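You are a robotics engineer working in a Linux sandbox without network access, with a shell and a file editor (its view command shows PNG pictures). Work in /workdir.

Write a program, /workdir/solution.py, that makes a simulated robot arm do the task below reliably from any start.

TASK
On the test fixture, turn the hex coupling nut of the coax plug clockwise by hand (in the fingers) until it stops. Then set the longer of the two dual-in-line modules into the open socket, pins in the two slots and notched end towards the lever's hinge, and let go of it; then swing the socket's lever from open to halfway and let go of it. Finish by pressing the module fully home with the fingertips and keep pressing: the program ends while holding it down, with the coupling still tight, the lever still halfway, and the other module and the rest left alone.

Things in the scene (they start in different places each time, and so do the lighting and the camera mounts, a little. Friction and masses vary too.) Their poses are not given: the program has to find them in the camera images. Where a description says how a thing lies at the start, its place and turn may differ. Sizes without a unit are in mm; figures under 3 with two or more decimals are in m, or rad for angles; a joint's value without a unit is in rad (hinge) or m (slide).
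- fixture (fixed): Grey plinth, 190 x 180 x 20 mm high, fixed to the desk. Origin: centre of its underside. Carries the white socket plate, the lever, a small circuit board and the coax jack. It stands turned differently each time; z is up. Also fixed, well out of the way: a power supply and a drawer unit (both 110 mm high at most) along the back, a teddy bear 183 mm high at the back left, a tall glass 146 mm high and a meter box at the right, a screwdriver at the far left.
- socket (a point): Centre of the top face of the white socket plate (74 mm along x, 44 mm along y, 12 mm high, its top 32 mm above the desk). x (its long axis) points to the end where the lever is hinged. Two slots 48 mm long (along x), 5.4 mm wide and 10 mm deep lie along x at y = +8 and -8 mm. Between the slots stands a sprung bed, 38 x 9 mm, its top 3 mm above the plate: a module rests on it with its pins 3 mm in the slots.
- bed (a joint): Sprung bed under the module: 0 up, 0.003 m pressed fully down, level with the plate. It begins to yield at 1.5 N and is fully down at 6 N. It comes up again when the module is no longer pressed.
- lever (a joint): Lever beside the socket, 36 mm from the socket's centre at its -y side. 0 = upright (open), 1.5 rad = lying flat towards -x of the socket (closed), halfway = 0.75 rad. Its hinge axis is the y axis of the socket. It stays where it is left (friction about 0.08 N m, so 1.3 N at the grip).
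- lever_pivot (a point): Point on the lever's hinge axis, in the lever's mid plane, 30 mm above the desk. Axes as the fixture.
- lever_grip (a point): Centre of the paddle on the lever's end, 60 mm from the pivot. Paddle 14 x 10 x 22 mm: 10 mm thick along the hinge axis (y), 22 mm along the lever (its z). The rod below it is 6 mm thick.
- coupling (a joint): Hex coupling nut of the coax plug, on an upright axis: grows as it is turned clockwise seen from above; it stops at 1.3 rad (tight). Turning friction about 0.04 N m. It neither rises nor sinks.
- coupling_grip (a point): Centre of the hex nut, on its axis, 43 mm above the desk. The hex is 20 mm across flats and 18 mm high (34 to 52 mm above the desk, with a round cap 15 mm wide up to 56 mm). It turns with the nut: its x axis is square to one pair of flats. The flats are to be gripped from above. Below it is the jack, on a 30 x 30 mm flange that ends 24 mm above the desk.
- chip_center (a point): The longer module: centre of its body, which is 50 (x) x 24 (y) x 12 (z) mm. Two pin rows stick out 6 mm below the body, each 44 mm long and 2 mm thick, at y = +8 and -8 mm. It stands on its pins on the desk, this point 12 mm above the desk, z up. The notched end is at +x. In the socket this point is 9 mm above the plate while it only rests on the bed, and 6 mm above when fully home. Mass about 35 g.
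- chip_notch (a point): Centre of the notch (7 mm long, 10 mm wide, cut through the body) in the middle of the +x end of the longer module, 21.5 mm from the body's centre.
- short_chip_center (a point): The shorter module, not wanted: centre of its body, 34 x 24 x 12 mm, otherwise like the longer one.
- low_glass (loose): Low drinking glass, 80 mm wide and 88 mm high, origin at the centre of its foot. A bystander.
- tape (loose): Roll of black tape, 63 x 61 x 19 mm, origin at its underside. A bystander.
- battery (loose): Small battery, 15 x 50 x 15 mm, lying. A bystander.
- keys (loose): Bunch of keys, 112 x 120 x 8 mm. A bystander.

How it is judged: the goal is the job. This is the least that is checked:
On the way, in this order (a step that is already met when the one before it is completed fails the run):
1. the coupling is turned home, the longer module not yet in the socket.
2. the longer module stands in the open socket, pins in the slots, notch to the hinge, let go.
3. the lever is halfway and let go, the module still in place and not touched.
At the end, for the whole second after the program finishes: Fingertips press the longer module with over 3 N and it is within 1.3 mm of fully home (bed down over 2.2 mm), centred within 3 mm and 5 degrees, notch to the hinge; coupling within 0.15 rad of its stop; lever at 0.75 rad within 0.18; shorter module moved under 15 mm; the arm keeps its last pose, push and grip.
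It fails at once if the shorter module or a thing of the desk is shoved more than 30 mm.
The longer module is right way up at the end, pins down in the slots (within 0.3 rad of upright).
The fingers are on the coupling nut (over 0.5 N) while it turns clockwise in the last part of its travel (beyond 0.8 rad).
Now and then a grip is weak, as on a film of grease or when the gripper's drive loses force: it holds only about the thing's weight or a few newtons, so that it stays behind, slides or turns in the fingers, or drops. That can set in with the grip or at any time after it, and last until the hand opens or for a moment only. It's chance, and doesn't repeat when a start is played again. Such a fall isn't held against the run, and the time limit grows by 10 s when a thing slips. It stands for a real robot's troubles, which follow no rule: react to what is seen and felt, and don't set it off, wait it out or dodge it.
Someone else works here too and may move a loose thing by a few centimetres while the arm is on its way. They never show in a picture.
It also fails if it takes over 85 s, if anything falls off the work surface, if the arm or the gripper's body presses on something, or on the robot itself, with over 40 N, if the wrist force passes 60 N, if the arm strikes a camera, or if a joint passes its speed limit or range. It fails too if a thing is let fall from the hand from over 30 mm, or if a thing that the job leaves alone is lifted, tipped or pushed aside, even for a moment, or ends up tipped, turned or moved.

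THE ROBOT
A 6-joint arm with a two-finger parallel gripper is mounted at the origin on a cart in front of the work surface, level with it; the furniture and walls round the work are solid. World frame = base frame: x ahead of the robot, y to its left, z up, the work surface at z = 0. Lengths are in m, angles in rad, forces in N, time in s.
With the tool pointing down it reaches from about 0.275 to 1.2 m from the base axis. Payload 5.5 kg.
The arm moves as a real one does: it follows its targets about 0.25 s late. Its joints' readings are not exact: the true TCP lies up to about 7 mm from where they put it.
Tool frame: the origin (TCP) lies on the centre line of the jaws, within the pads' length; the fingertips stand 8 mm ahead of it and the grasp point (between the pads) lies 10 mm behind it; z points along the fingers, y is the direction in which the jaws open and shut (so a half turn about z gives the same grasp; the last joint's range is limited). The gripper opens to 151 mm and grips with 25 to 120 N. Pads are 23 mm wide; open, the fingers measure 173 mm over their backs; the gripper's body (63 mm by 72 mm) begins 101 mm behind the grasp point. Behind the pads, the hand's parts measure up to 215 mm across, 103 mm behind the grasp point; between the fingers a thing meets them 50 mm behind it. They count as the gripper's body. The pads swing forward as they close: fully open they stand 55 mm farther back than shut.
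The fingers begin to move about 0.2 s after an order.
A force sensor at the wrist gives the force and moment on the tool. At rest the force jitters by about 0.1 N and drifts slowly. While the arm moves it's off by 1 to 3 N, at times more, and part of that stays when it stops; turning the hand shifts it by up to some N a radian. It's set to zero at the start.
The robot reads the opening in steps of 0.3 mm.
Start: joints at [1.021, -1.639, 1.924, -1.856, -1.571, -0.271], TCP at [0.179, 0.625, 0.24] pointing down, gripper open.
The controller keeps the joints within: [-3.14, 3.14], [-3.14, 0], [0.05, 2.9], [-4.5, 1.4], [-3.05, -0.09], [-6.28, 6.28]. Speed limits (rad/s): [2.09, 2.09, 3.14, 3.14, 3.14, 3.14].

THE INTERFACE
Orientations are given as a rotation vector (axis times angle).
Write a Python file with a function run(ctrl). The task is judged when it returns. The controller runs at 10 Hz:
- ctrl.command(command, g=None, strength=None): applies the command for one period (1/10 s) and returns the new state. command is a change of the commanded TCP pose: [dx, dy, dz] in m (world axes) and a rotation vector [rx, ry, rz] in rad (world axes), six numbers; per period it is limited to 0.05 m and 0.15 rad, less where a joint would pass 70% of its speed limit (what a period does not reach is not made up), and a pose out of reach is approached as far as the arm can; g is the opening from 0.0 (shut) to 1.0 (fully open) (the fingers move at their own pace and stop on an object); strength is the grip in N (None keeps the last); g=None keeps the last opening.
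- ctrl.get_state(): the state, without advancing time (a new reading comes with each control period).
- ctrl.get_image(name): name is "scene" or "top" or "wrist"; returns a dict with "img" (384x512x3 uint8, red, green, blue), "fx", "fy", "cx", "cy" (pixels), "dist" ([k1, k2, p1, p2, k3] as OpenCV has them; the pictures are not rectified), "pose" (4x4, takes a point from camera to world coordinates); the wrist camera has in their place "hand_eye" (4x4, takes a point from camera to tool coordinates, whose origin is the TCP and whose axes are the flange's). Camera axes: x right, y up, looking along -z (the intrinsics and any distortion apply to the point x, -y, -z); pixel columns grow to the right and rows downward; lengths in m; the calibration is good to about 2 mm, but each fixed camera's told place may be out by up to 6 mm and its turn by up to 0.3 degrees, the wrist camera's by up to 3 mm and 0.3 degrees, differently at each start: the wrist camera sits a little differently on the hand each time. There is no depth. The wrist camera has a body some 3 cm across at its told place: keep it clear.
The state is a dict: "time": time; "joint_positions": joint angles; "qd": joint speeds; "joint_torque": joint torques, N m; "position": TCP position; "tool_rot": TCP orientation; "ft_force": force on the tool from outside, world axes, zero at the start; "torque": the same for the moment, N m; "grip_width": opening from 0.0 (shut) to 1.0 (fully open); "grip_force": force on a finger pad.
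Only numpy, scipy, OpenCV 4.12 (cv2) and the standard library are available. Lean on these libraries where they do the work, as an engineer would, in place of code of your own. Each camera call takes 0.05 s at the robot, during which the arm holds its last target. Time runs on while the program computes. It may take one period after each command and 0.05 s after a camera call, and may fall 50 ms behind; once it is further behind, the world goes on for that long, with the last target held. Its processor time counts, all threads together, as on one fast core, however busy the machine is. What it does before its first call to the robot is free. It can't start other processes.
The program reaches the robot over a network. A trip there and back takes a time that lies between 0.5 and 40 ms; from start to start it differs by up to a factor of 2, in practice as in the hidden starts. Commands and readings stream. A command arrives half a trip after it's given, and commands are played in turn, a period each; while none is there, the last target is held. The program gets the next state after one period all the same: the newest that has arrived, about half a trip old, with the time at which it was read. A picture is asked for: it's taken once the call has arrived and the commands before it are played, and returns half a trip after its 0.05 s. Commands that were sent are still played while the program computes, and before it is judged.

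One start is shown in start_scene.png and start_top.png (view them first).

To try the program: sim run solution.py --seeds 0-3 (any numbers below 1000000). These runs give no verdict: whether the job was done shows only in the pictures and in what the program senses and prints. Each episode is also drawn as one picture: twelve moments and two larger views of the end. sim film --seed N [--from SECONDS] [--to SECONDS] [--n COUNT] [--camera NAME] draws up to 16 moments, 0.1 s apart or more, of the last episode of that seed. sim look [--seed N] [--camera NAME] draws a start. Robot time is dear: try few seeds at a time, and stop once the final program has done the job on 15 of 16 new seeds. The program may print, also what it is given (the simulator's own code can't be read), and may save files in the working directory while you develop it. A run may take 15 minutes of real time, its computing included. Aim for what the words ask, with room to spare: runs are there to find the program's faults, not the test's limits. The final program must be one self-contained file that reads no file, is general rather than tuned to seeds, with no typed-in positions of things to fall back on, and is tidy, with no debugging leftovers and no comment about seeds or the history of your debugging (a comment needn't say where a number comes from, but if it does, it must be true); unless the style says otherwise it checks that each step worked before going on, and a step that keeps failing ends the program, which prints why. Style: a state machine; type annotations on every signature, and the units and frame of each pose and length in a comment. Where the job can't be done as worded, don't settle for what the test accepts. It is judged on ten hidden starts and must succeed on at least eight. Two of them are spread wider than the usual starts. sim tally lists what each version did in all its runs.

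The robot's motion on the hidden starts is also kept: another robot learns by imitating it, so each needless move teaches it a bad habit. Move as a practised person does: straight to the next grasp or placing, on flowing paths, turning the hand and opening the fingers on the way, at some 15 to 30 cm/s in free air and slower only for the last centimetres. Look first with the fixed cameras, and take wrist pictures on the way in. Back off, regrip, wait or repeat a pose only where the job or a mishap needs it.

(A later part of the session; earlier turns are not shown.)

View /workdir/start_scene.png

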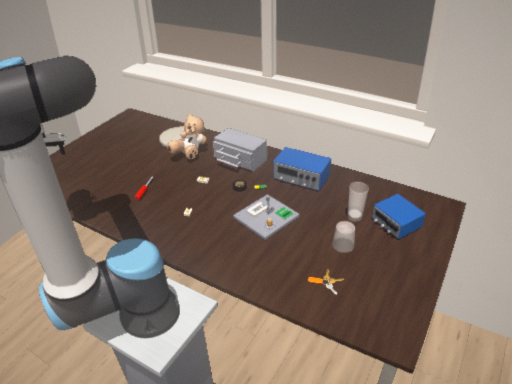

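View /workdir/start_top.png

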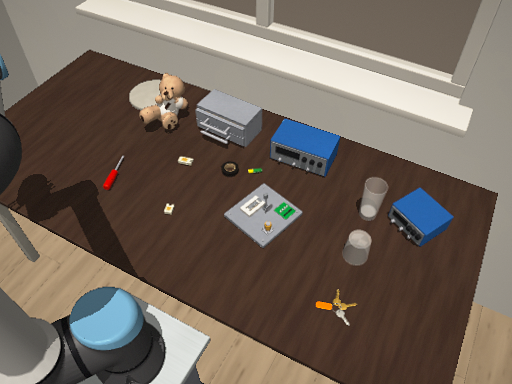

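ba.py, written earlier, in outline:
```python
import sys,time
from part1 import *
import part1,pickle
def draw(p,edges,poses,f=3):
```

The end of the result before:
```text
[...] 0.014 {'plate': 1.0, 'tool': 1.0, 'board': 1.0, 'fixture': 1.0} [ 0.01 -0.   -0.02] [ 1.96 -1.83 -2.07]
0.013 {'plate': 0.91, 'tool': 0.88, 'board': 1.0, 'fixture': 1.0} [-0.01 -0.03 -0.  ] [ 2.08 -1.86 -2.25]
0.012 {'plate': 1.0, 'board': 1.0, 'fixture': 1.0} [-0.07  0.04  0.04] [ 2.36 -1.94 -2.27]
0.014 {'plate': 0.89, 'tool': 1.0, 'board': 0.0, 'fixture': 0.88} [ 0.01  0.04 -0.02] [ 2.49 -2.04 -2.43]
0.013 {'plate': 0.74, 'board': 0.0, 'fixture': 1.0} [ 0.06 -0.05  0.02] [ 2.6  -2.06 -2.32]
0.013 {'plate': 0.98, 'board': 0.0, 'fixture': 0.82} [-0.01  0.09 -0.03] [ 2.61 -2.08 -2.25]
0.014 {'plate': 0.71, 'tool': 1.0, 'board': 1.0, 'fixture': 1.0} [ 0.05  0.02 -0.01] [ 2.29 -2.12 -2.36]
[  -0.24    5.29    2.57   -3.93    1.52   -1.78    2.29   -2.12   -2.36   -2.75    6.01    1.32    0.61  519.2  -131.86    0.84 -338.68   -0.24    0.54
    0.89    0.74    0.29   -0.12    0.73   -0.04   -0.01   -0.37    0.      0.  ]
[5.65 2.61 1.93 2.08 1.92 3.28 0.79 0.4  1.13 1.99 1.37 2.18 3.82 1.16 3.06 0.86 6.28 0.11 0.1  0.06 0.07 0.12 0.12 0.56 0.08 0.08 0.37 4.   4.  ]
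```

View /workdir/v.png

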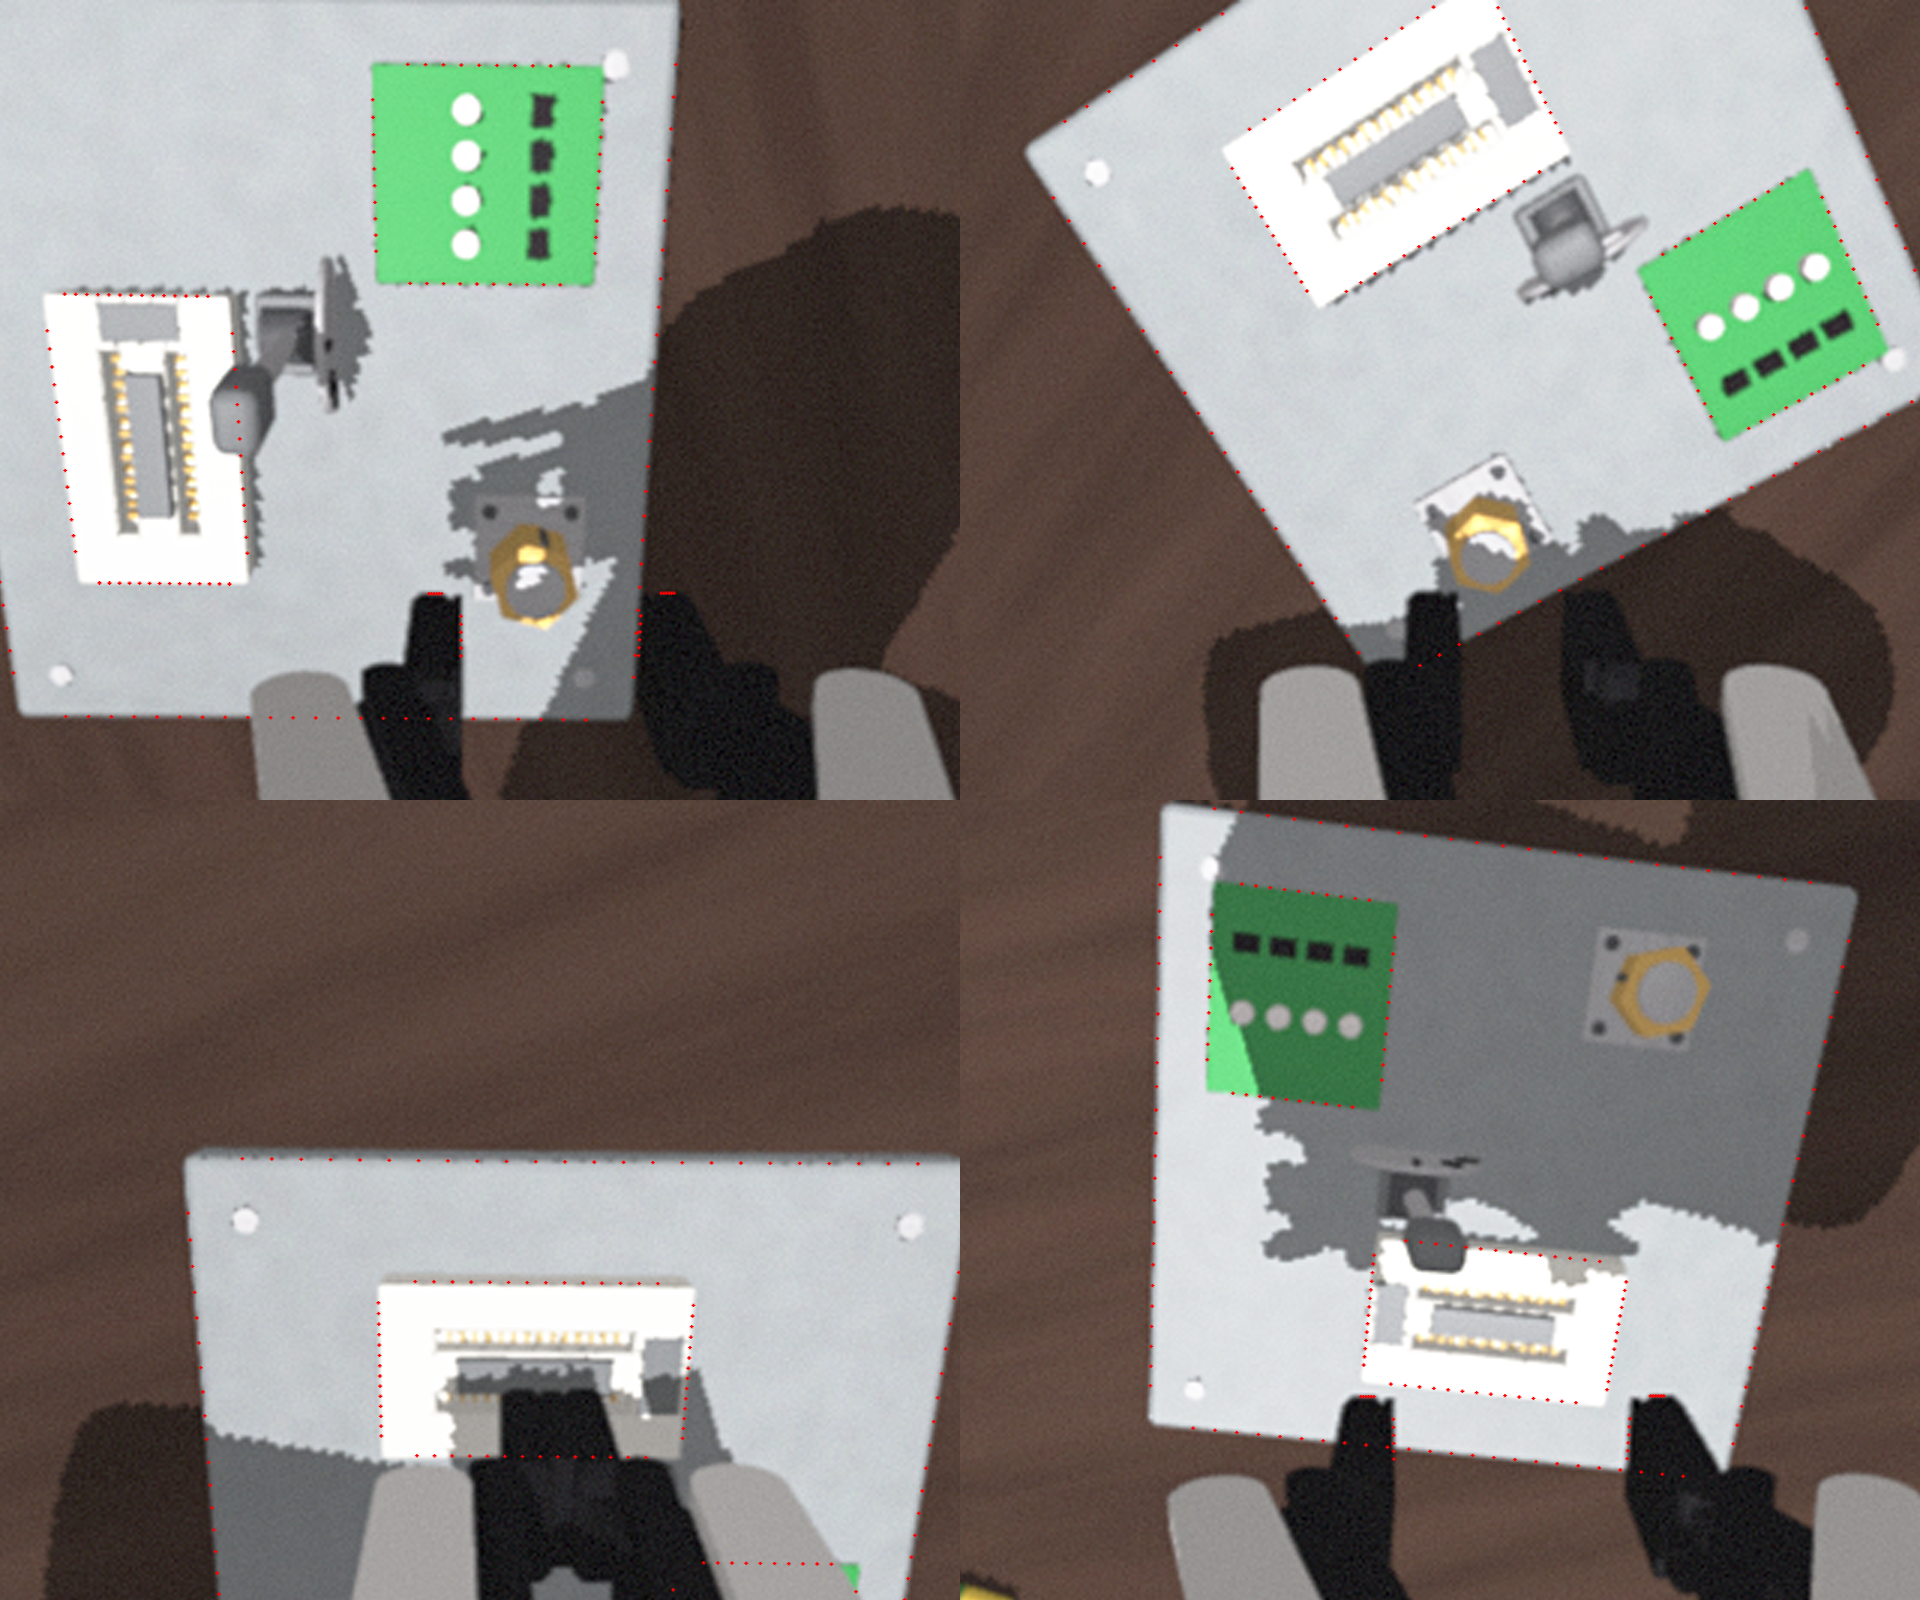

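```bash
cd /workdir; cat > part2.py <<'E'


# ---------------------------------------------------------------- finding the parts

def plan_view(picture: Picture, camera: Array, centre: Vector, half: Vector, step: float) -> tuple[Array, Array]:
    """The picture resampled on a level grid: its colours and its points (m, frame of the camera's pose)."""
    x, y = np.meshgrid(np.arange(-half[0], half[0], step), np.arange(-half[1], half[1], step), indexing="ij")
    points = np.stack([x, y, np.zeros_like(x)], -1) + centre
    pixels = picture.pixels(camera, points)
    return sample(picture.rgb, pixels) * picture.in_view(pixels, 0)[..., None], points


def blobs(mask: Array, points: Array, least: float, most: float) -> list[Array]:
    """Centres (m) of the patches of a plan view whose area (m^2) lies between least and most."""
    _, _, stats, centres = cv2.connectedComponentsWithStats(mask.astype(np.uint8))
    step = points[1, 0, 0] - points[0, 0, 0]
    return [points[0, 0] + step * np.array([row, column, 0])
            for area, (column, row) in zip(stats[1:, cv2.CC_STAT_AREA], centres[1:])
            if least < area * step ** 2 < most]


def goldness(rgb: Array) -> Array:
    """How yellow a colour is, in light or shade: about 0.5 for gold, under 0.15 for the desk."""
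    return (rgb[..., 1] - rgb[..., 2]) / (rgb[..., 1] + 25)


def correlation(templates: Array, values: Array) -> Array:
    """Correlation coefficient of each row of templates with values (one row, or one for each)."""
    a, b = (m - m.mean(-1, keepdims=True) for m in (templates, values))
    return np.sum(a * b, -1) / (np.linalg.norm(a, axis=-1) * np.linalg.norm(b, axis=-1) + 1e-9)


DESK_CENTRE, DESK_HALF = np.array([0.60, 0.05, 0.0]), (0.36, 0.70)  # m, world: the area searched


def find_fixture(picture: Picture) -> tuple[float, Array]:
    """Match score and x, y, z (m), yaw (rad) in the world of the fixture, from a fixed camera."""
    rgb, points = plan_view(picture, picture.mount, DESK_CENTRE + UP * BOARD[2], DESK_HALF, 0.004)
    green = rgb[..., 1] > 1.25 * np.maximum(rgb[..., 0], rgb[..., 2]) + 8
    grid = np.mgrid[-0.125:0.126:0.01, -0.125:0.126:0.01, 0:1].reshape(3, -1).T + UP * PLINTH_TOP
    template = np.all(np.abs(grid[:, :2]) < PLINTH_HALF, 1).astype(float)
    greyness = np.minimum(picture.rgb[..., 2] / (picture.rgb[..., 0] + 15), 0.9)
    best = (0.0, np.zeros(4))
    for board in blobs(green, points, 0.0010, 0.0050):
        options = [np.r_[board - apply(flat_pose((0, 0, 0, yaw)), BOARD), yaw]
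                   for yaw in np.radians(np.arange(-180, 180, 3))]
        pixels = picture.pixels(picture.mount, np.array([apply(flat_pose(o), grid) for o in options]))
        scores = correlation(template, sample(greyness, pixels))
        if scores.max() > best[0]:
            best = (float(scores.max()), options[int(scores.argmax())])
    return best


def match_module(picture: Picture, camera: Array, lid: Array, half: Vector) -> tuple[float, Array]:
    """Match score and x, y, z (m), yaw (rad) in the world of a module body with its lid at lid (m, world)."""
    rgb, points = plan_view(picture, camera, lid, (0.037, 0.037), 0.002)
    offsets = (points - lid).reshape(-1, 3)
    keep = (np.linalg.norm(offsets, axis=1) < 0.037) & (goldness(rgb).ravel() < 0.25)
    sight = lid - camera[:3, 3]
    yaws = np.radians(np.arange(-180, 180, 6))[:, None]
    templates = np.zeros((len(yaws), keep.sum()))
    for depth, shade in ((0.0, 1.0), (half[2], 0.6), (2 * half[2], 0.5)):
        dx, dy, _ = (offsets[keep] - sight * depth / sight[2]).T
        x, y = np.cos(yaws) * dx + np.sin(yaws) * dy + LID[0], np.abs(np.cos(yaws) * dy - np.sin(yaws) * dx)
        body = (np.abs(x) < half[0]) & (y < half[1]) & ~((x > half[0] - 0.007) & (y < 0.005))
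        templates = np.maximum(templates, shade * body)
    scores = correlation(templates, rgb[..., 1].ravel()[keep])
    yaw = float(yaws[scores.argmax(), 0])
    return float(scores.max()), np.r_[lid - apply(flat_pose((0, 0, 0, yaw)), LID), yaw]


def find_modules(picture: Picture, camera: Array, centre: Array, half: Vector) -> list[tuple[float, Array]]:
    """Sightings of the longer module, upright on the level of centre (m, world), best first.

    Each is a score and x, y, z (m), yaw (rad) in the world.
    """
    rgb, points = plan_view(picture, camera, centre + UP * (STAND_HEIGHT + LID[2]), half, 0.002)
    gold = (goldness(rgb) > 0.25) & (rgb[..., 0] > rgb[..., 1])
    sightings = []
    for lid in blobs(gold, points, 0.00010, 0.00060):
        score, place = match_module(picture, camera, lid, BODY_HALF)
        if score > 0.5 and score > match_module(picture, camera, lid, SHORT_HALF)[0]:
            sightings.append((score, place))
    return sorted(sightings, key=lambda sighting: -sighting[0])


def nut_corners(angle: float) -> Array:
    """The hex's corners (m, fixture frame) with a flat facing angle (rad, fixture frame)."""
    around = angle + np.radians(np.arange(30, 390, 60))
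    ring = np.c_[np.cos(around), np.sin(around), np.zeros(6)] * NUT_FLATS / np.sqrt(3)
    return np.vstack([NUT + ring + UP * side * NUT_HEIGHT / 2 for side in (1, -1)])


def find_nut_angle(picture: Picture, camera: Array) -> float | None:
    """Direction (rad, fixture frame) of one of the hex's flats; camera is a pose in the fixture frame."""
    def hull(pixels: Array) -> Array:
        polygon = cv2.convexHull(pixels.astype(np.float32))
        moments = cv2.moments(polygon)
        return polygon - np.float32([moments["m10"], moments["m01"]]) / np.float32(max(moments["m00"], 1e-9))

    expected = picture.pixels(camera, nut_corners(0.0))
    if picture.behind_hand(expected).any() or not picture.in_view(expected, 5).all():
        return None
    low, high = expected.min(0) - 4, expected.max(0) + 4
    grid = np.stack(np.meshgrid(np.arange(low[0], high[0], 0.25), np.arange(low[1], high[1], 0.25)), -1)
    gold = grid[goldness(sample(picture.rgb, grid)) > 0.26]
    if len(gold) < 500:
        return None
    seen = hull(gold)
    angles = np.radians(np.arange(-30, 30, 1.5))
    overlaps = []
    for angle in angles:
        model = hull(picture.pixels(camera, nut_corners(angle)))
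        area = cv2.contourArea(model)
        scale = np.float32(np.sqrt(area / max(cv2.contourArea(seen), 1e-9)))
        overlaps.append(cv2.intersectConvexConvex(model, seen * scale)[0] / area if 0.85 < scale < 1.2 else 0.0)
    return float(angles[np.argmax(overlaps)]) if max(overlaps) > 0.93 else None


def lever_pose(angle: float) -> Array:
    """Pose in the fixture frame of the paddle's centre, z along the lever, at a lever angle (rad)."""
    return pose(PIVOT, (0, -angle, 0)) @ pose(UP * LEVER_LENGTH)


# ---------------------------------------------------------------- what is known of the world

class World:
    """Kalman filter for the fixture, the module and the errors of the arm and its camera.

    The poses it hands out are in the world as the joints read it, and so can be commanded as they are.
    """

    JOINTS = slice(0, 6)        # rad: true joint angle less its reading
    SHIFT = slice(6, 9)         # m, tool frame: error in the camera's told place
    TURN = slice(9, 12)         # rad, camera frame: error in its told turn
    ZOOM = 12                   # relative error in its focal length
    DELAY = 13                  # s from the last reading to the picture
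    FIXTURE = slice(14, 18)     # x, y, z (m), yaw (rad) in the world
    MODULE = slice(18, 22)      # the same for the module while it stands free
    SIZE = 22
    JITTER = (0.006, 0.0002, 0.0002, 0.0002)    # new in each picture: its time (s), the hand's place (m)

    def __init__(self, fixture: Array, module: Array) -> None:
        self.mean = np.r_[np.zeros(13), 0.03, fixture, module]
        self.covariance = np.diag(np.r_[[0.003] * 6, [0.0018] * 3, [0.0035] * 3, 0.003, 0.02,
                                        0.008, 0.008, 0.0005, 0.04, np.ones(4)] ** 2)
        self.reset_module(module)
        self.mount = np.eye(4)      # the wrist camera as told, tool frame
        self.held = np.eye(4)       # the module in the fingers, camera frame
        self.nut_angle = 0.0        # rad, fixture frame: the way one of the hex's flats faces

    def reset_module(self, place: Array) -> None:
        """Start the module afresh from a rough x, y, z (m), yaw (rad) in the world."""
        self.mean[self.MODULE] = place
        self.covariance[self.MODULE] = self.covariance[:, self.MODULE] = 0
        self.covariance[self.MODULE, self.MODULE] = np.diag([0.008, 0.008, 0.0007, 0.15]) ** 2

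    def arm_error(self, joints: Array) -> Array:
        """Transform from the world as read to the true world at these joint angles (rad)."""
        twist = joint_twists(joints) @ self.mean[self.JOINTS]
        return pose(twist[:3], twist[3:])

    def as_read(self, part: slice, joints: Array) -> Array:
        """Pose of the fixture or the module as the arm reads it near these joint angles (rad)."""
        return np.linalg.solve(self.arm_error(joints), flat_pose(self.mean[part]))

    def hand_eye(self, values: Array) -> Array:
        """Pose of the wrist camera in the tool frame."""
        return pose(values[self.SHIFT]) @ self.mount @ pose(rotvec=values[self.TURN])

    def frames(self, picture: Picture, values: Array) -> dict[str, Array]:
        """Poses in the camera frame, for the filter's values followed by the picture's jitter."""
        late = values[self.DELAY] + values[self.SIZE]
        twist = picture.twists @ (values[self.JOINTS] + picture.joint_speeds * late)
        tool = np.diag([1 + values[self.ZOOM]] * 2 + [1, 1]) @ np.linalg.inv(self.hand_eye(values))
        centre = picture.tool[:3, 3]
        moved = centre + twist[:3] + np.cross(twist[3:], centre) + values[self.SIZE + 1:]
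        world = tool @ np.linalg.inv(pose(moved, twist[3:]) @ pose(-centre) @ picture.tool)
        return {"tool": tool, "world": world, "fixture": world @ flat_pose(values[self.FIXTURE]),
                "module": world @ flat_pose(values[self.MODULE])}

    def camera(self, picture: Picture, frame: str) -> Array:
        """Pose of the wrist camera in the named frame when it took the picture."""
        self.mount = picture.mount
        return np.linalg.inv(self.frames(picture, np.r_[self.mean, np.zeros(4)])[frame])

    def update(self, picture: Picture, edges: list[Edge], frame: str, searches: Sequence[int]) -> bool:
        """Fit edges to a wrist picture, and keep the result if the named frame's edges were found."""
        self.mount = picture.mount
        fit = fit_edges(picture, edges, lambda values: self.frames(picture, values), np.r_[self.mean, np.zeros(4)],
                        block_diag(self.covariance, np.diag(self.JITTER) ** 2), searches)
        if fit.support[frame] < 0.6:
            return False
        self.mean, self.covariance = fit.mean[:self.SIZE], fit.covariance[:self.SIZE, :self.SIZE]
        return True

    def see_fixture(self, picture: Picture, empty_hand: bool) -> bool:
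        """Refine the fixture's pose and the calibration; says whether the fixture was seen."""
        edges = fixture_edges()
        if empty_hand and picture.opening > 0.033:
            edges += finger_edges(picture.opening)
        rough = self.covariance[self.FIXTURE, self.FIXTURE][3, 3] > 0.02 ** 2
        return self.update(picture, edges, "fixture", (20, 8, 4, 2) if rough else (5, 3, 2))

    def see_module(self, picture: Picture) -> bool:
        """Refine the pose of the free module, finding it anew if it has been moved."""
        def refine() -> bool:
            eye = self.camera(picture, "module")[:3, 3]
            return self.update(picture, module_edges("module", eye), "module", (5, 3, 2))

        if self.covariance[self.MODULE, self.MODULE][3, 3] < 0.1 ** 2 and refine():
            return True
        before = self.mean[self.MODULE].copy()
        sightings = find_modules(picture, self.camera(picture, "world"), before[:3] - UP * STAND_HEIGHT, (0.1, 0.1))
        if not sightings:
            return False
        self.reset_module(sightings[0][1])
        return refine()

    def take_module(self, tool: Array, joints: Array) -> None:
        """Note that the jaws, at this tool pose as read, have closed on the module's ends."""
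        in_tool = np.linalg.solve(tool, self.as_read(self.MODULE, joints))
        in_tool[1, 3] = 0.0
        heading = yaw_of(in_tool)
        in_tool = pose(in_tool[:3, 3], UP * (nearest(np.pi / 2, heading, np.pi) - heading)) @ pose(-in_tool[:3, 3]) @ in_tool
        self.held = np.linalg.solve(self.hand_eye(self.mean), in_tool)

    def see_held(self, picture: Picture, spread: Vector) -> Array | None:
        """Refine the module's pose in the fingers; returns its change, or None if it was not seen.

        spread and the change are shifts (m) and turns (rad) in the module frame.
        """
        zoom = np.diag([1 + self.mean[self.ZOOM]] * 2 + [1, 1])
        edges = [edge for edge in module_edges("held", np.linalg.inv(self.held)[:3, 3])
                 if edge.channel == "gold" or edge.start[0] != edge.end[0]]
        fit = fit_edges(picture, edges, lambda values: {"held": zoom @ self.held @ pose(values[:3], values[3:])},
                        np.zeros(6), np.diag(spread) ** 2, (8, 4, 2))
        if fit.support["held"] < 0.5:
            return None
        self.held = self.held @ pose(fit.mean[:3], fit.mean[3:])
        return fit.mean

    def tool_for(self, module: Array) -> Array:
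        """The tool pose that puts the held module at a pose, both in the same frame."""
        return module @ np.linalg.inv(self.hand_eye(self.mean) @ self.held)


# ---------------------------------------------------------------- moving the arm

class Setback(Exception):
    """A step went wrong in a way that can be mended; the message says how."""


def smoothstep(share: Array | float) -> Array:
    """Eases from 0 to 1 as share does."""
    share = np.clip(share, 0, 1)
    return share * share * (3 - 2 * share)


def plan_path(corners: Array, turn: float, turn_span: tuple[float, float]) -> tuple[Array, Array]:
    """Time a rounded path through corners (m, world) on which the hand turns by turn (rad).

    turn_span is the length of path (m) to cover before the turn starts and after it ends.
    Returns for each period the position (m, world) and the share of the turn that is done.
    """
    top_speed, top_turn_rate, acceleration = 0.28, 1.25, 0.7     # m/s, rad/s, m/s^2
    knots = np.r_[0, 0, np.linspace(0, 1, len(corners) - 1), 1, 1]
    points = BSpline(knots, corners, 2)(np.linspace(0, 1, 300))
    chords = np.diff(points, axis=0)
    steps = np.linalg.norm(chords, axis=1) + 1e-9
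    covered = np.r_[0, np.cumsum(steps)]
    begin = min(turn_span[0], 0.45 * covered[-1])
    end = max(covered[-1] - turn_span[1], 0.55 * covered[-1])
    ramp = np.clip((covered - begin) / (end - begin), 0, 1)
    shares = (ramp + smoothstep(ramp)) / 2
    bend = np.r_[0, np.linalg.norm(np.diff(chords / steps[:, None], axis=0), axis=1) / steps[1:], 0]
    speeds = np.minimum.reduce([np.full(300, top_speed), np.sqrt(acceleration / (bend + 1e-9)),
                                top_turn_rate / (turn * np.r_[0, np.diff(shares) / steps] + 1e-9),
                                0.035 + 2.5 * (covered[-1] - covered)])
    speeds[0] = min(speeds[0], 0.03)
    for i in range(1, 300):
        speeds[i] = min(speeds[i], np.sqrt(speeds[i - 1] ** 2 + 2 * acceleration * steps[i - 1]))
    for i in range(298, -1, -1):
        speeds[i] = min(speeds[i], np.sqrt(speeds[i + 1] ** 2 + 2 * acceleration * steps[i]))
    times = np.r_[0, np.cumsum(2 * steps / (speeds[1:] + speeds[:-1]))]
    ticks = np.linspace(0, times[-1], int(np.ceil(times[-1] / PERIOD)) + 1)[1:]
    return np.c_[tuple(np.interp(ticks, times, axis) for axis in points.T)], np.interp(ticks, times, shares)


class Arm:
    """The robot, commanded by tool poses in the world as its joints read it."""

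    def __init__(self, ctrl: Any) -> None:
        self.ctrl = ctrl
        self.state = ctrl.get_state()
        self.target = self.tool         # the tool pose last commanded
        self.order = (self.opening, 25.0)   # opening (m) and strength (N) asked of the jaws
        self.bias = np.zeros(6)         # force (N) and moment (N m), world axes, read with nothing touched

    @property
    def tool(self) -> Array:
        return pose(self.state["position"], self.state["tool_rot"])

    @property
    def joints(self) -> Array:
        return self.state["joint_positions"]

    @property
    def opening(self) -> float:
        return self.state["grip_width"] * MAX_OPENING

    @property
    def load(self) -> Array:
        """Force (N) and moment (N m) on the tool since the last tare, world axes."""
        return np.r_[self.state["ft_force"], self.state["torque"]] - self.bias

    def tare(self) -> None:
        self.bias = self.bias + self.load

    def look(self, camera: str = "wrist") -> Picture:
        return Picture(self.ctrl.get_image(camera), self.state)

    def jaws(self, opening: float, strength: float = 25.0) -> None:
        """Ask for an opening (m) and a grip (N) from the next period on."""
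        self.order = (opening, strength)

    def step(self, target: Array | None = None) -> None:
        """Spend one period heading for a tool pose, or holding the last one."""
        target = self.target if target is None else target
        shift = limited(target[:3, 3] - self.target[:3, 3], 0.04)
        turn = limited(turn_between(self.target, target), 0.14)
        self.state = self.ctrl.command(np.r_[shift, turn], self.order[0] / MAX_OPENING, self.order[1])
        self.target = pose(self.target[:3, 3] + shift, turn) @ pose(-self.target[:3, 3]) @ self.target

    def settle(self, within: float = 0.001) -> None:
        """Let the lagging arm come within a distance (m) of its target."""
        for _ in range(8):
            if (np.linalg.norm(self.target[:3, 3] - self.state["position"]) < within
                    and np.linalg.norm(turn_between(self.tool, self.target)) < 15 * within):
                return
            self.step()
        self.target = self.tool     # the controller cut a command short

    def travel(self, goal: Callable[[], Array], via: Sequence[Array], turn_span: tuple[float, float],
               watch: Callable[[float], bool]) -> None:
        """Flow past the via points (m, world) to a goal pose that may shift on the way.

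        watch is called each period with the path length left (m) and says whether to go on.
        """
        start, planned = self.target, goal()
        turn = turn_between(start, planned)
        points, shares = plan_path(np.array([start[:3, 3], *via, planned[:3, 3]]), np.linalg.norm(turn), turn_span)
        left = np.r_[np.cumsum(np.linalg.norm(np.diff(points, axis=0), axis=1)[::-1])[::-1], 0]
        shift, twist = np.zeros(3), np.zeros(3)
        index, go = -1, True
        self.tare()
        while True:
            now = goal()
            shift_due, twist_due = now[:3, 3] - planned[:3, 3] - shift, turn_between(planned, now) - twist
            if index < 0 or left[index] < left[0] - turn_span[0] / 2:
                shift, twist = shift + limited(0.7 * shift_due, 0.012), twist + limited(0.7 * twist_due, 0.09)
            astray = np.linalg.norm(shift_due) + 0.03 * np.linalg.norm(twist_due)
            if index == len(points) - 1 and astray < 0.0003 and go:
                return
            if index < 0 or go and astray < 0.002 + 0.6 * max(left[index] - 0.025, 0):
                index = min(index + 1, len(points) - 1)
            self.step(pose(points[index] + shift, twist) @ pose(rotvec=turn * shares[index])
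                      @ pose(-start[:3, 3]) @ start)
            if np.linalg.norm(self.load[:3]) > 15:
                self.target = self.target if self.load[2] < 0 else self.target
                raise Setback("the hand bumped into something")
            go = watch(left[index])

    def give_way(self, axes: Vector = (1, 1, 1)) -> Array:
        """This period's shift (m, world) that eases the force on the tool along the chosen axes."""
        force = self.load[:3] * axes
        return limited((force - limited(force, 1.5)) * 2e-5, 0.0005)

    def close(self, strength: float, compliant: bool = False) -> float:
        """Close the jaws with a grip (N) until they stop; returns the opening (m)."""
        self.jaws(0.0, strength)
        for tick in range(15):
            before = self.opening
            self.step(pose(self.give_way() * compliant) @ self.target)
            if tick >= 2 and abs(before - self.opening) < 0.0005:
                break
        return self.opening

    def release(self, opening: float) -> None:
        """Open the jaws to an opening (m), and wait until the pads are free."""
        held = self.opening
        self.jaws(opening)
        for _ in range(10):
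            self.step()
            if self.opening > min(held + 0.003, opening - 0.001):
                return
        raise Failure("the jaws do not open")


# ---------------------------------------------------------------- the job

class Step(Enum):
    TIGHTEN = auto()
    PICK = auto()
    PLACE = auto()
    SWING = auto()
    PRESS = auto()
    DONE = auto()


OVER_LEVER = 0.125      # m, world: TCP height at which the fingertips clear the upright lever


class Job:
    """The state machine: each step's method does its work, checks it and returns the next step."""

    def __init__(self, ctrl: Any) -> None:
        self.arm = Arm(ctrl)
        self.world = self.survey()
        self.ticks = 0          # periods since the last wrist picture

    def run(self) -> None:
        actions = {Step.TIGHTEN: self.tighten, Step.PICK: self.pick, Step.PLACE: self.place,
                   Step.SWING: self.swing, Step.PRESS: self.press}
        step = Step.TIGHTEN
        while step is not Step.DONE:
            print(f"{self.arm.state['time']:5.1f} s  {step.name}")
            step = actions[step]()

    def fixture(self) -> Array:
        return self.world.as_read(World.FIXTURE, self.arm.joints)

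    def glance(self) -> Picture | None:
        self.ticks += 1
        if self.ticks < 3:
            return None
        self.ticks = 0
        return self.arm.look()

    def survey(self) -> World:
        picture = self.arm.look("top")
        score, fixture = find_fixture(picture)
        sightings = find_modules(picture, picture.mount, DESK_CENTRE, DESK_HALF)
        print(score, fixture, sightings)
        return World(fixture, sightings[0][1])

    def over(self, point: Array, height: float) -> Array:
        return np.r_[point[:2], height]

    def tighten(self) -> Step:
        arm, world = self.arm, self.world
        seen = False

        def goal() -> Array:
            yaw = nearest(world.nut_angle + np.pi / 2, np.pi / 2, np.pi / 3)
            return self.fixture() @ hand_down(NUT + UP * (tip_reach(NUT_FLATS) - 0.008), yaw)

        def watch(left: float) -> bool:
            nonlocal seen
            if (0.02 < left < 0.25 or left < 0.04 and not seen) and (picture := self.glance()):
                if world.see_fixture(picture, True):
                    angle = find_nut_angle(picture, world.camera(picture, "fixture"))
                    print(left, angle, world.mean[6:9] * 1e3, world.mean[13])
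                    if angle is not None:
                        world.nut_angle, seen = angle, True
            return seen or left > 0.045

        arm.jaws(0.040)
        nut = goal()[:3, 3]
        back = limited(arm.target[:3, 3] - nut, 0.2)
        arm.travel(goal, [self.over(nut + back, 0.16), self.over(nut, 0.15), nut + UP * 0.04], (0.0, 0.1), watch)
        arm.settle()
        arm.tare()
        print("grip", arm.close(25.0, True), arm.load)
        start = yaw_of(arm.tool)
        for k in range(50):
            centre = arm.target[:3, 3]
            rate = 0.7 if k < 13 else 0.3
            arm.step(pose(centre + arm.give_way(), -UP * rate * PERIOD) @ pose(-centre) @ arm.target)
            print(round(start - yaw_of(arm.tool), 3), round(arm.opening * 1e3, 1), round(arm.state["grip_force"], 1), arm.load.round(2), (1e3 * (arm.target - arm.tool)[:3, 3]).round(2))
            if arm.load[5] > 0.2:
                break
        arm.release(0.040)
        return Step.PICK

    def pick(self) -> Step:
        arm, world = self.arm, self.world
        seen = False
        reference = yaw_of(self.fixture())

        def goal() -> Array:
            nonlocal reference
            module = world.as_read(World.MODULE, arm.joints)
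            reference = nearest(yaw_of(module) + np.pi / 2, reference, np.pi)
            return module @ hand_down(UP * (tip_reach(0.05) - 0.005), reference - yaw_of(module))

        def watch(left: float) -> bool:
            nonlocal seen
            if left < 0.25:
                arm.jaws(0.072)
            if (0.008 < left < 0.18 or left < 0.04 and not seen) and (picture := self.glance()):
                seen = world.see_module(picture)
                print(left, seen, world.mean[18:22])
            return seen or left > 0.045

        here, there = arm.target[:3, 3], goal()[:3, 3]
        arm.travel(goal, [here + UP * 0.04, self.over(here, 0.145), self.over(there, 0.125), there + UP * 0.04], (0.04, 0.08), watch)
        arm.settle()
        arm.tare()
        print("grip", arm.close(30.0), arm.load)
        world.take_module(arm.tool, arm.joints)
        print(world.see_held(arm.look(), (0.0005, 0.002, 0.0001, 0.002, 0.002, 0.01)), world.hand_eye(world.mean) @ world.held)
        return Step.PLACE

    def place(self) -> Step:
        arm, world = self.arm, self.world

        def goal() -> Array:
            return world.tool_for(self.fixture() @ pose(SOCKET + UP * (REST_HEIGHT + 0.006)))

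        def watch(left: float) -> bool:
            if 0.003 < left < 0.12 and (picture := self.glance()):
                print(left, world.see_fixture(picture, False), world.mean[6:9] * 1e3, world.see_held(picture, (0.0005, 0.0005, 0.002, 0.02, 0.002, 0.01)))
            return True

        here, there = arm.target[:3, 3], goal()[:3, 3]
        arm.travel(goal, [self.over(here, 0.08), self.over(there, 0.09), there + UP * 0.02], (0.02, 0.08), watch)
        arm.settle(0.002)
        arm.tare()
        for k in range(20):
            arm.step(pose(-UP * 0.001) @ arm.target)
            print((1e3 * (arm.tool - goal())[:3, 3]).round(2), arm.load.round(2))
            if arm.load[2] > 2.5:
                break
        arm.release(0.064)
        return Step.SWING

    def swing(self) -> Step:
        arm, world = self.arm, self.world
        grasp = pose(rotvec=(0, LEVER_HALFWAY / 2, 0)) @ hand_down((0, 0, 0), 0.0)

        def at(angle: float) -> Array:
            return self.fixture() @ lever_pose(angle) @ grasp

        def watch(left: float) -> bool:
            if left < 0.09:
                arm.jaws(0.028)
            if picture := self.glance():
                world.see_fixture(picture, False)
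            return True

        here, there = arm.target[:3, 3], at(0.0)[:3, 3]
        arm.travel(lambda: at(0.0), [here + UP * 0.04, self.over(here, 0.135), self.over(there, 0.135)], (0.06, 0.02), watch)
        arm.settle()
        arm.tare()
        print("grip", arm.close(25.0, True), arm.load)
        offset = arm.target[:3, 3] - at(0.0)[:3, 3]
        for share in smoothstep(np.linspace(0, 1, 13)[1:]):
            offset = offset + arm.give_way()
            arm.step(pose(offset) @ at(share * LEVER_HALFWAY))
            print(round(arm.opening * 1e3, 1), arm.load.round(2), offset.round(4))
        arm.settle(0.002)
        arm.release(0.026)
        return Step.PRESS

    def press(self) -> Step:
        arm, world = self.arm, self.world

        def goal() -> Array:
            return self.fixture() @ hand_down(SOCKET + UP * (REST_HEIGHT + BODY_HALF[2] + TIP_AHEAD + 0.003), np.pi / 2)

        def watch(left: float) -> bool:
            if left < 0.06:
                arm.jaws(0.0)
            if picture := self.glance():
                world.see_fixture(picture, False)
            return True

        here, there = arm.target[:3, 3], goal()[:3, 3]
        arm.travel(goal, [self.over(here, 0.12), self.over(there, 0.12), there + UP * 0.02], (0.025, 0.04), watch)
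        arm.settle(0.002)
        arm.tare()
        for k in range(25):
            arm.step(pose(-UP * np.clip((10 - arm.load[2]) * 1e-4, -0.0003, 0.001)) @ arm.target)
            print((1e3 * (arm.tool - goal())[:3, 3]).round(2), (1e3 * (arm.target - arm.tool)[2, 3]).round(2), arm.load.round(2))
        return Step.DONE


def run(ctrl: Any) -> None:
    """Entry point."""
    try:
        Job(ctrl).run()
    except Failure as failure:
        print(f"Stopped: {failure}")
E
cat > rec.py <<'E'


_run = run
def run(ctrl):
    import pickle, time, traceback
    np.set_printoptions(precision=4, suppress=True, linewidth=170)
    log = []
    class C:
        def get_state(s):
            r = ctrl.get_state(); log.append(('s', r)); return r
        def command(s, *a):
            r = ctrl.command(*a); log.append(('c', r, a)); return r
        def get_image(s, n):
            r = ctrl.get_image(n); log.append(('i', r, n)); return r
    try:
        _run(C())
    except Exception:
        print(traceback.format_exc())
    finally:
        name = 'data/r_%d.pkl' % (abs(next(e for e in log if e[0]=='i')[1]['fx']) * 1000)
        print(name)
        pickle.dump(log, open(name, 'wb'))
E
cat > mk.sh <<'E'
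cat part1.py part2.py > solution.py; cat solution.py rec.py > dev.py
E
sh mk.sh; cat > t1.py <<'E'
from solution import *
import pickle,time
from ba import draw
np.set_printoptions(precision=4,suppress=True,linewidth=160)
import glob
d=pickle.load(open(glob.glob('data/p_*')[0],'rb'))
for n in ('top','scene'):
    p=Picture(d[n],d['s']);t=time.process_time();print(find_fixture(p));s=find_modules(p,p.mount,DESK_CENTRE,DESK_HALF);print(s,time.process_time()-t)
    if n=='top': w=World(find_fixture(p)[1],s[0][1])
o,l=pickle.load(open('data/q0.pkl','rb'))
for x in o[2:]:
    p=Picture(x['wrist'],x['s']);print(w.see_fixture(p,True),find_nut_angle(p,w.camera(p,'fixture')),w.mean[6:9],w.mean[14:18])
ims=[]
for x in o[:2]:
    p=Picture(x['wrist'],x['s']);t=time.process_time();print(w.see_module(p),w.mean[18:],time.process_time()-t)
    ims.append(draw(p,module_edges('module',w.camera(p,'module')[:3,3]),w.frames(p,np.r_[w.mean,0,0,0,0]),8)[1100:1900,1800:2600])
for i in (3,8):
    p=Picture(o[i]['wrist'],o[i]['s']);c=w.camera(p,'fixture');a=find_nut_angle(p,c) or 0
    im=cv2.resize(p.rgb[...,::-1].astype(np.uint8),None,fx=5,fy=5,interpolation=cv2.INTER_CUBIC)
    for u in p.pixels(c,np.vstack([nut_corners(a),apply(lever_pose(0),box(PADDLE_HALF)),PIVOT])): cv2.circle(im,tuple(((u+.5)*5).astype(int)),2,(0,0,255),-1)
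    ims.append(im[400:1200,750:1550] if i==3 else im[100:900,1050:1850])
cv2.imwrite('v.png',np.vstack([np.hstack(ims[:2]),np.hstack(ims[2:])]))
E
python3 t1.py
```

View /workdir/v.png

```text
(0.8805812298160466, array([ 0.5203, -0.1338,  0.    , -0.3142]))
[(0.9318712895234823, array([ 0.6119,  0.3805,  0.012 , -1.4661]))] 0.19547899000000002
(0.8032073564954255, array([ 0.5156, -0.1316,  0.    , -0.3665]))
[(0.9011225112097914, array([ 0.6073,  0.3849,  0.012 , -1.4661]))] 0.09569986800000008
True None [ 0.0008 -0.0005  0.0002] [ 0.5179 -0.1322  0.0001 -0.342 ]
True -0.23561944901923448 [ 0.0008 -0.0007 -0.0001] [ 0.5178 -0.1326  0.0001 -0.3406]
True None [ 0.0009 -0.0009 -0.0001] [ 0.5179 -0.1328  0.0002 -0.3408]
True None [ 0.001  -0.0008 -0.0001] [ 0.5172 -0.1322  0.0001 -0.3395]
True None [ 0.0011 -0.0009 -0.0002] [ 0.5173 -0.1323  0.0001 -0.3398]
True None [ 0.0012 -0.0009 -0.0003] [ 0.5173 -0.1323  0.0001 -0.3396]
True -0.2617993877991494 [ 0.0012 -0.001  -0.0002] [ 0.5173 -0.1317  0.0001 -0.3396]
True [ 0.6041  0.3804  0.0121 -1.4511] 0.014863450999999861
True [ 0.6041  0.3803  0.0121 -1.4489] 0.007579038000000038
```

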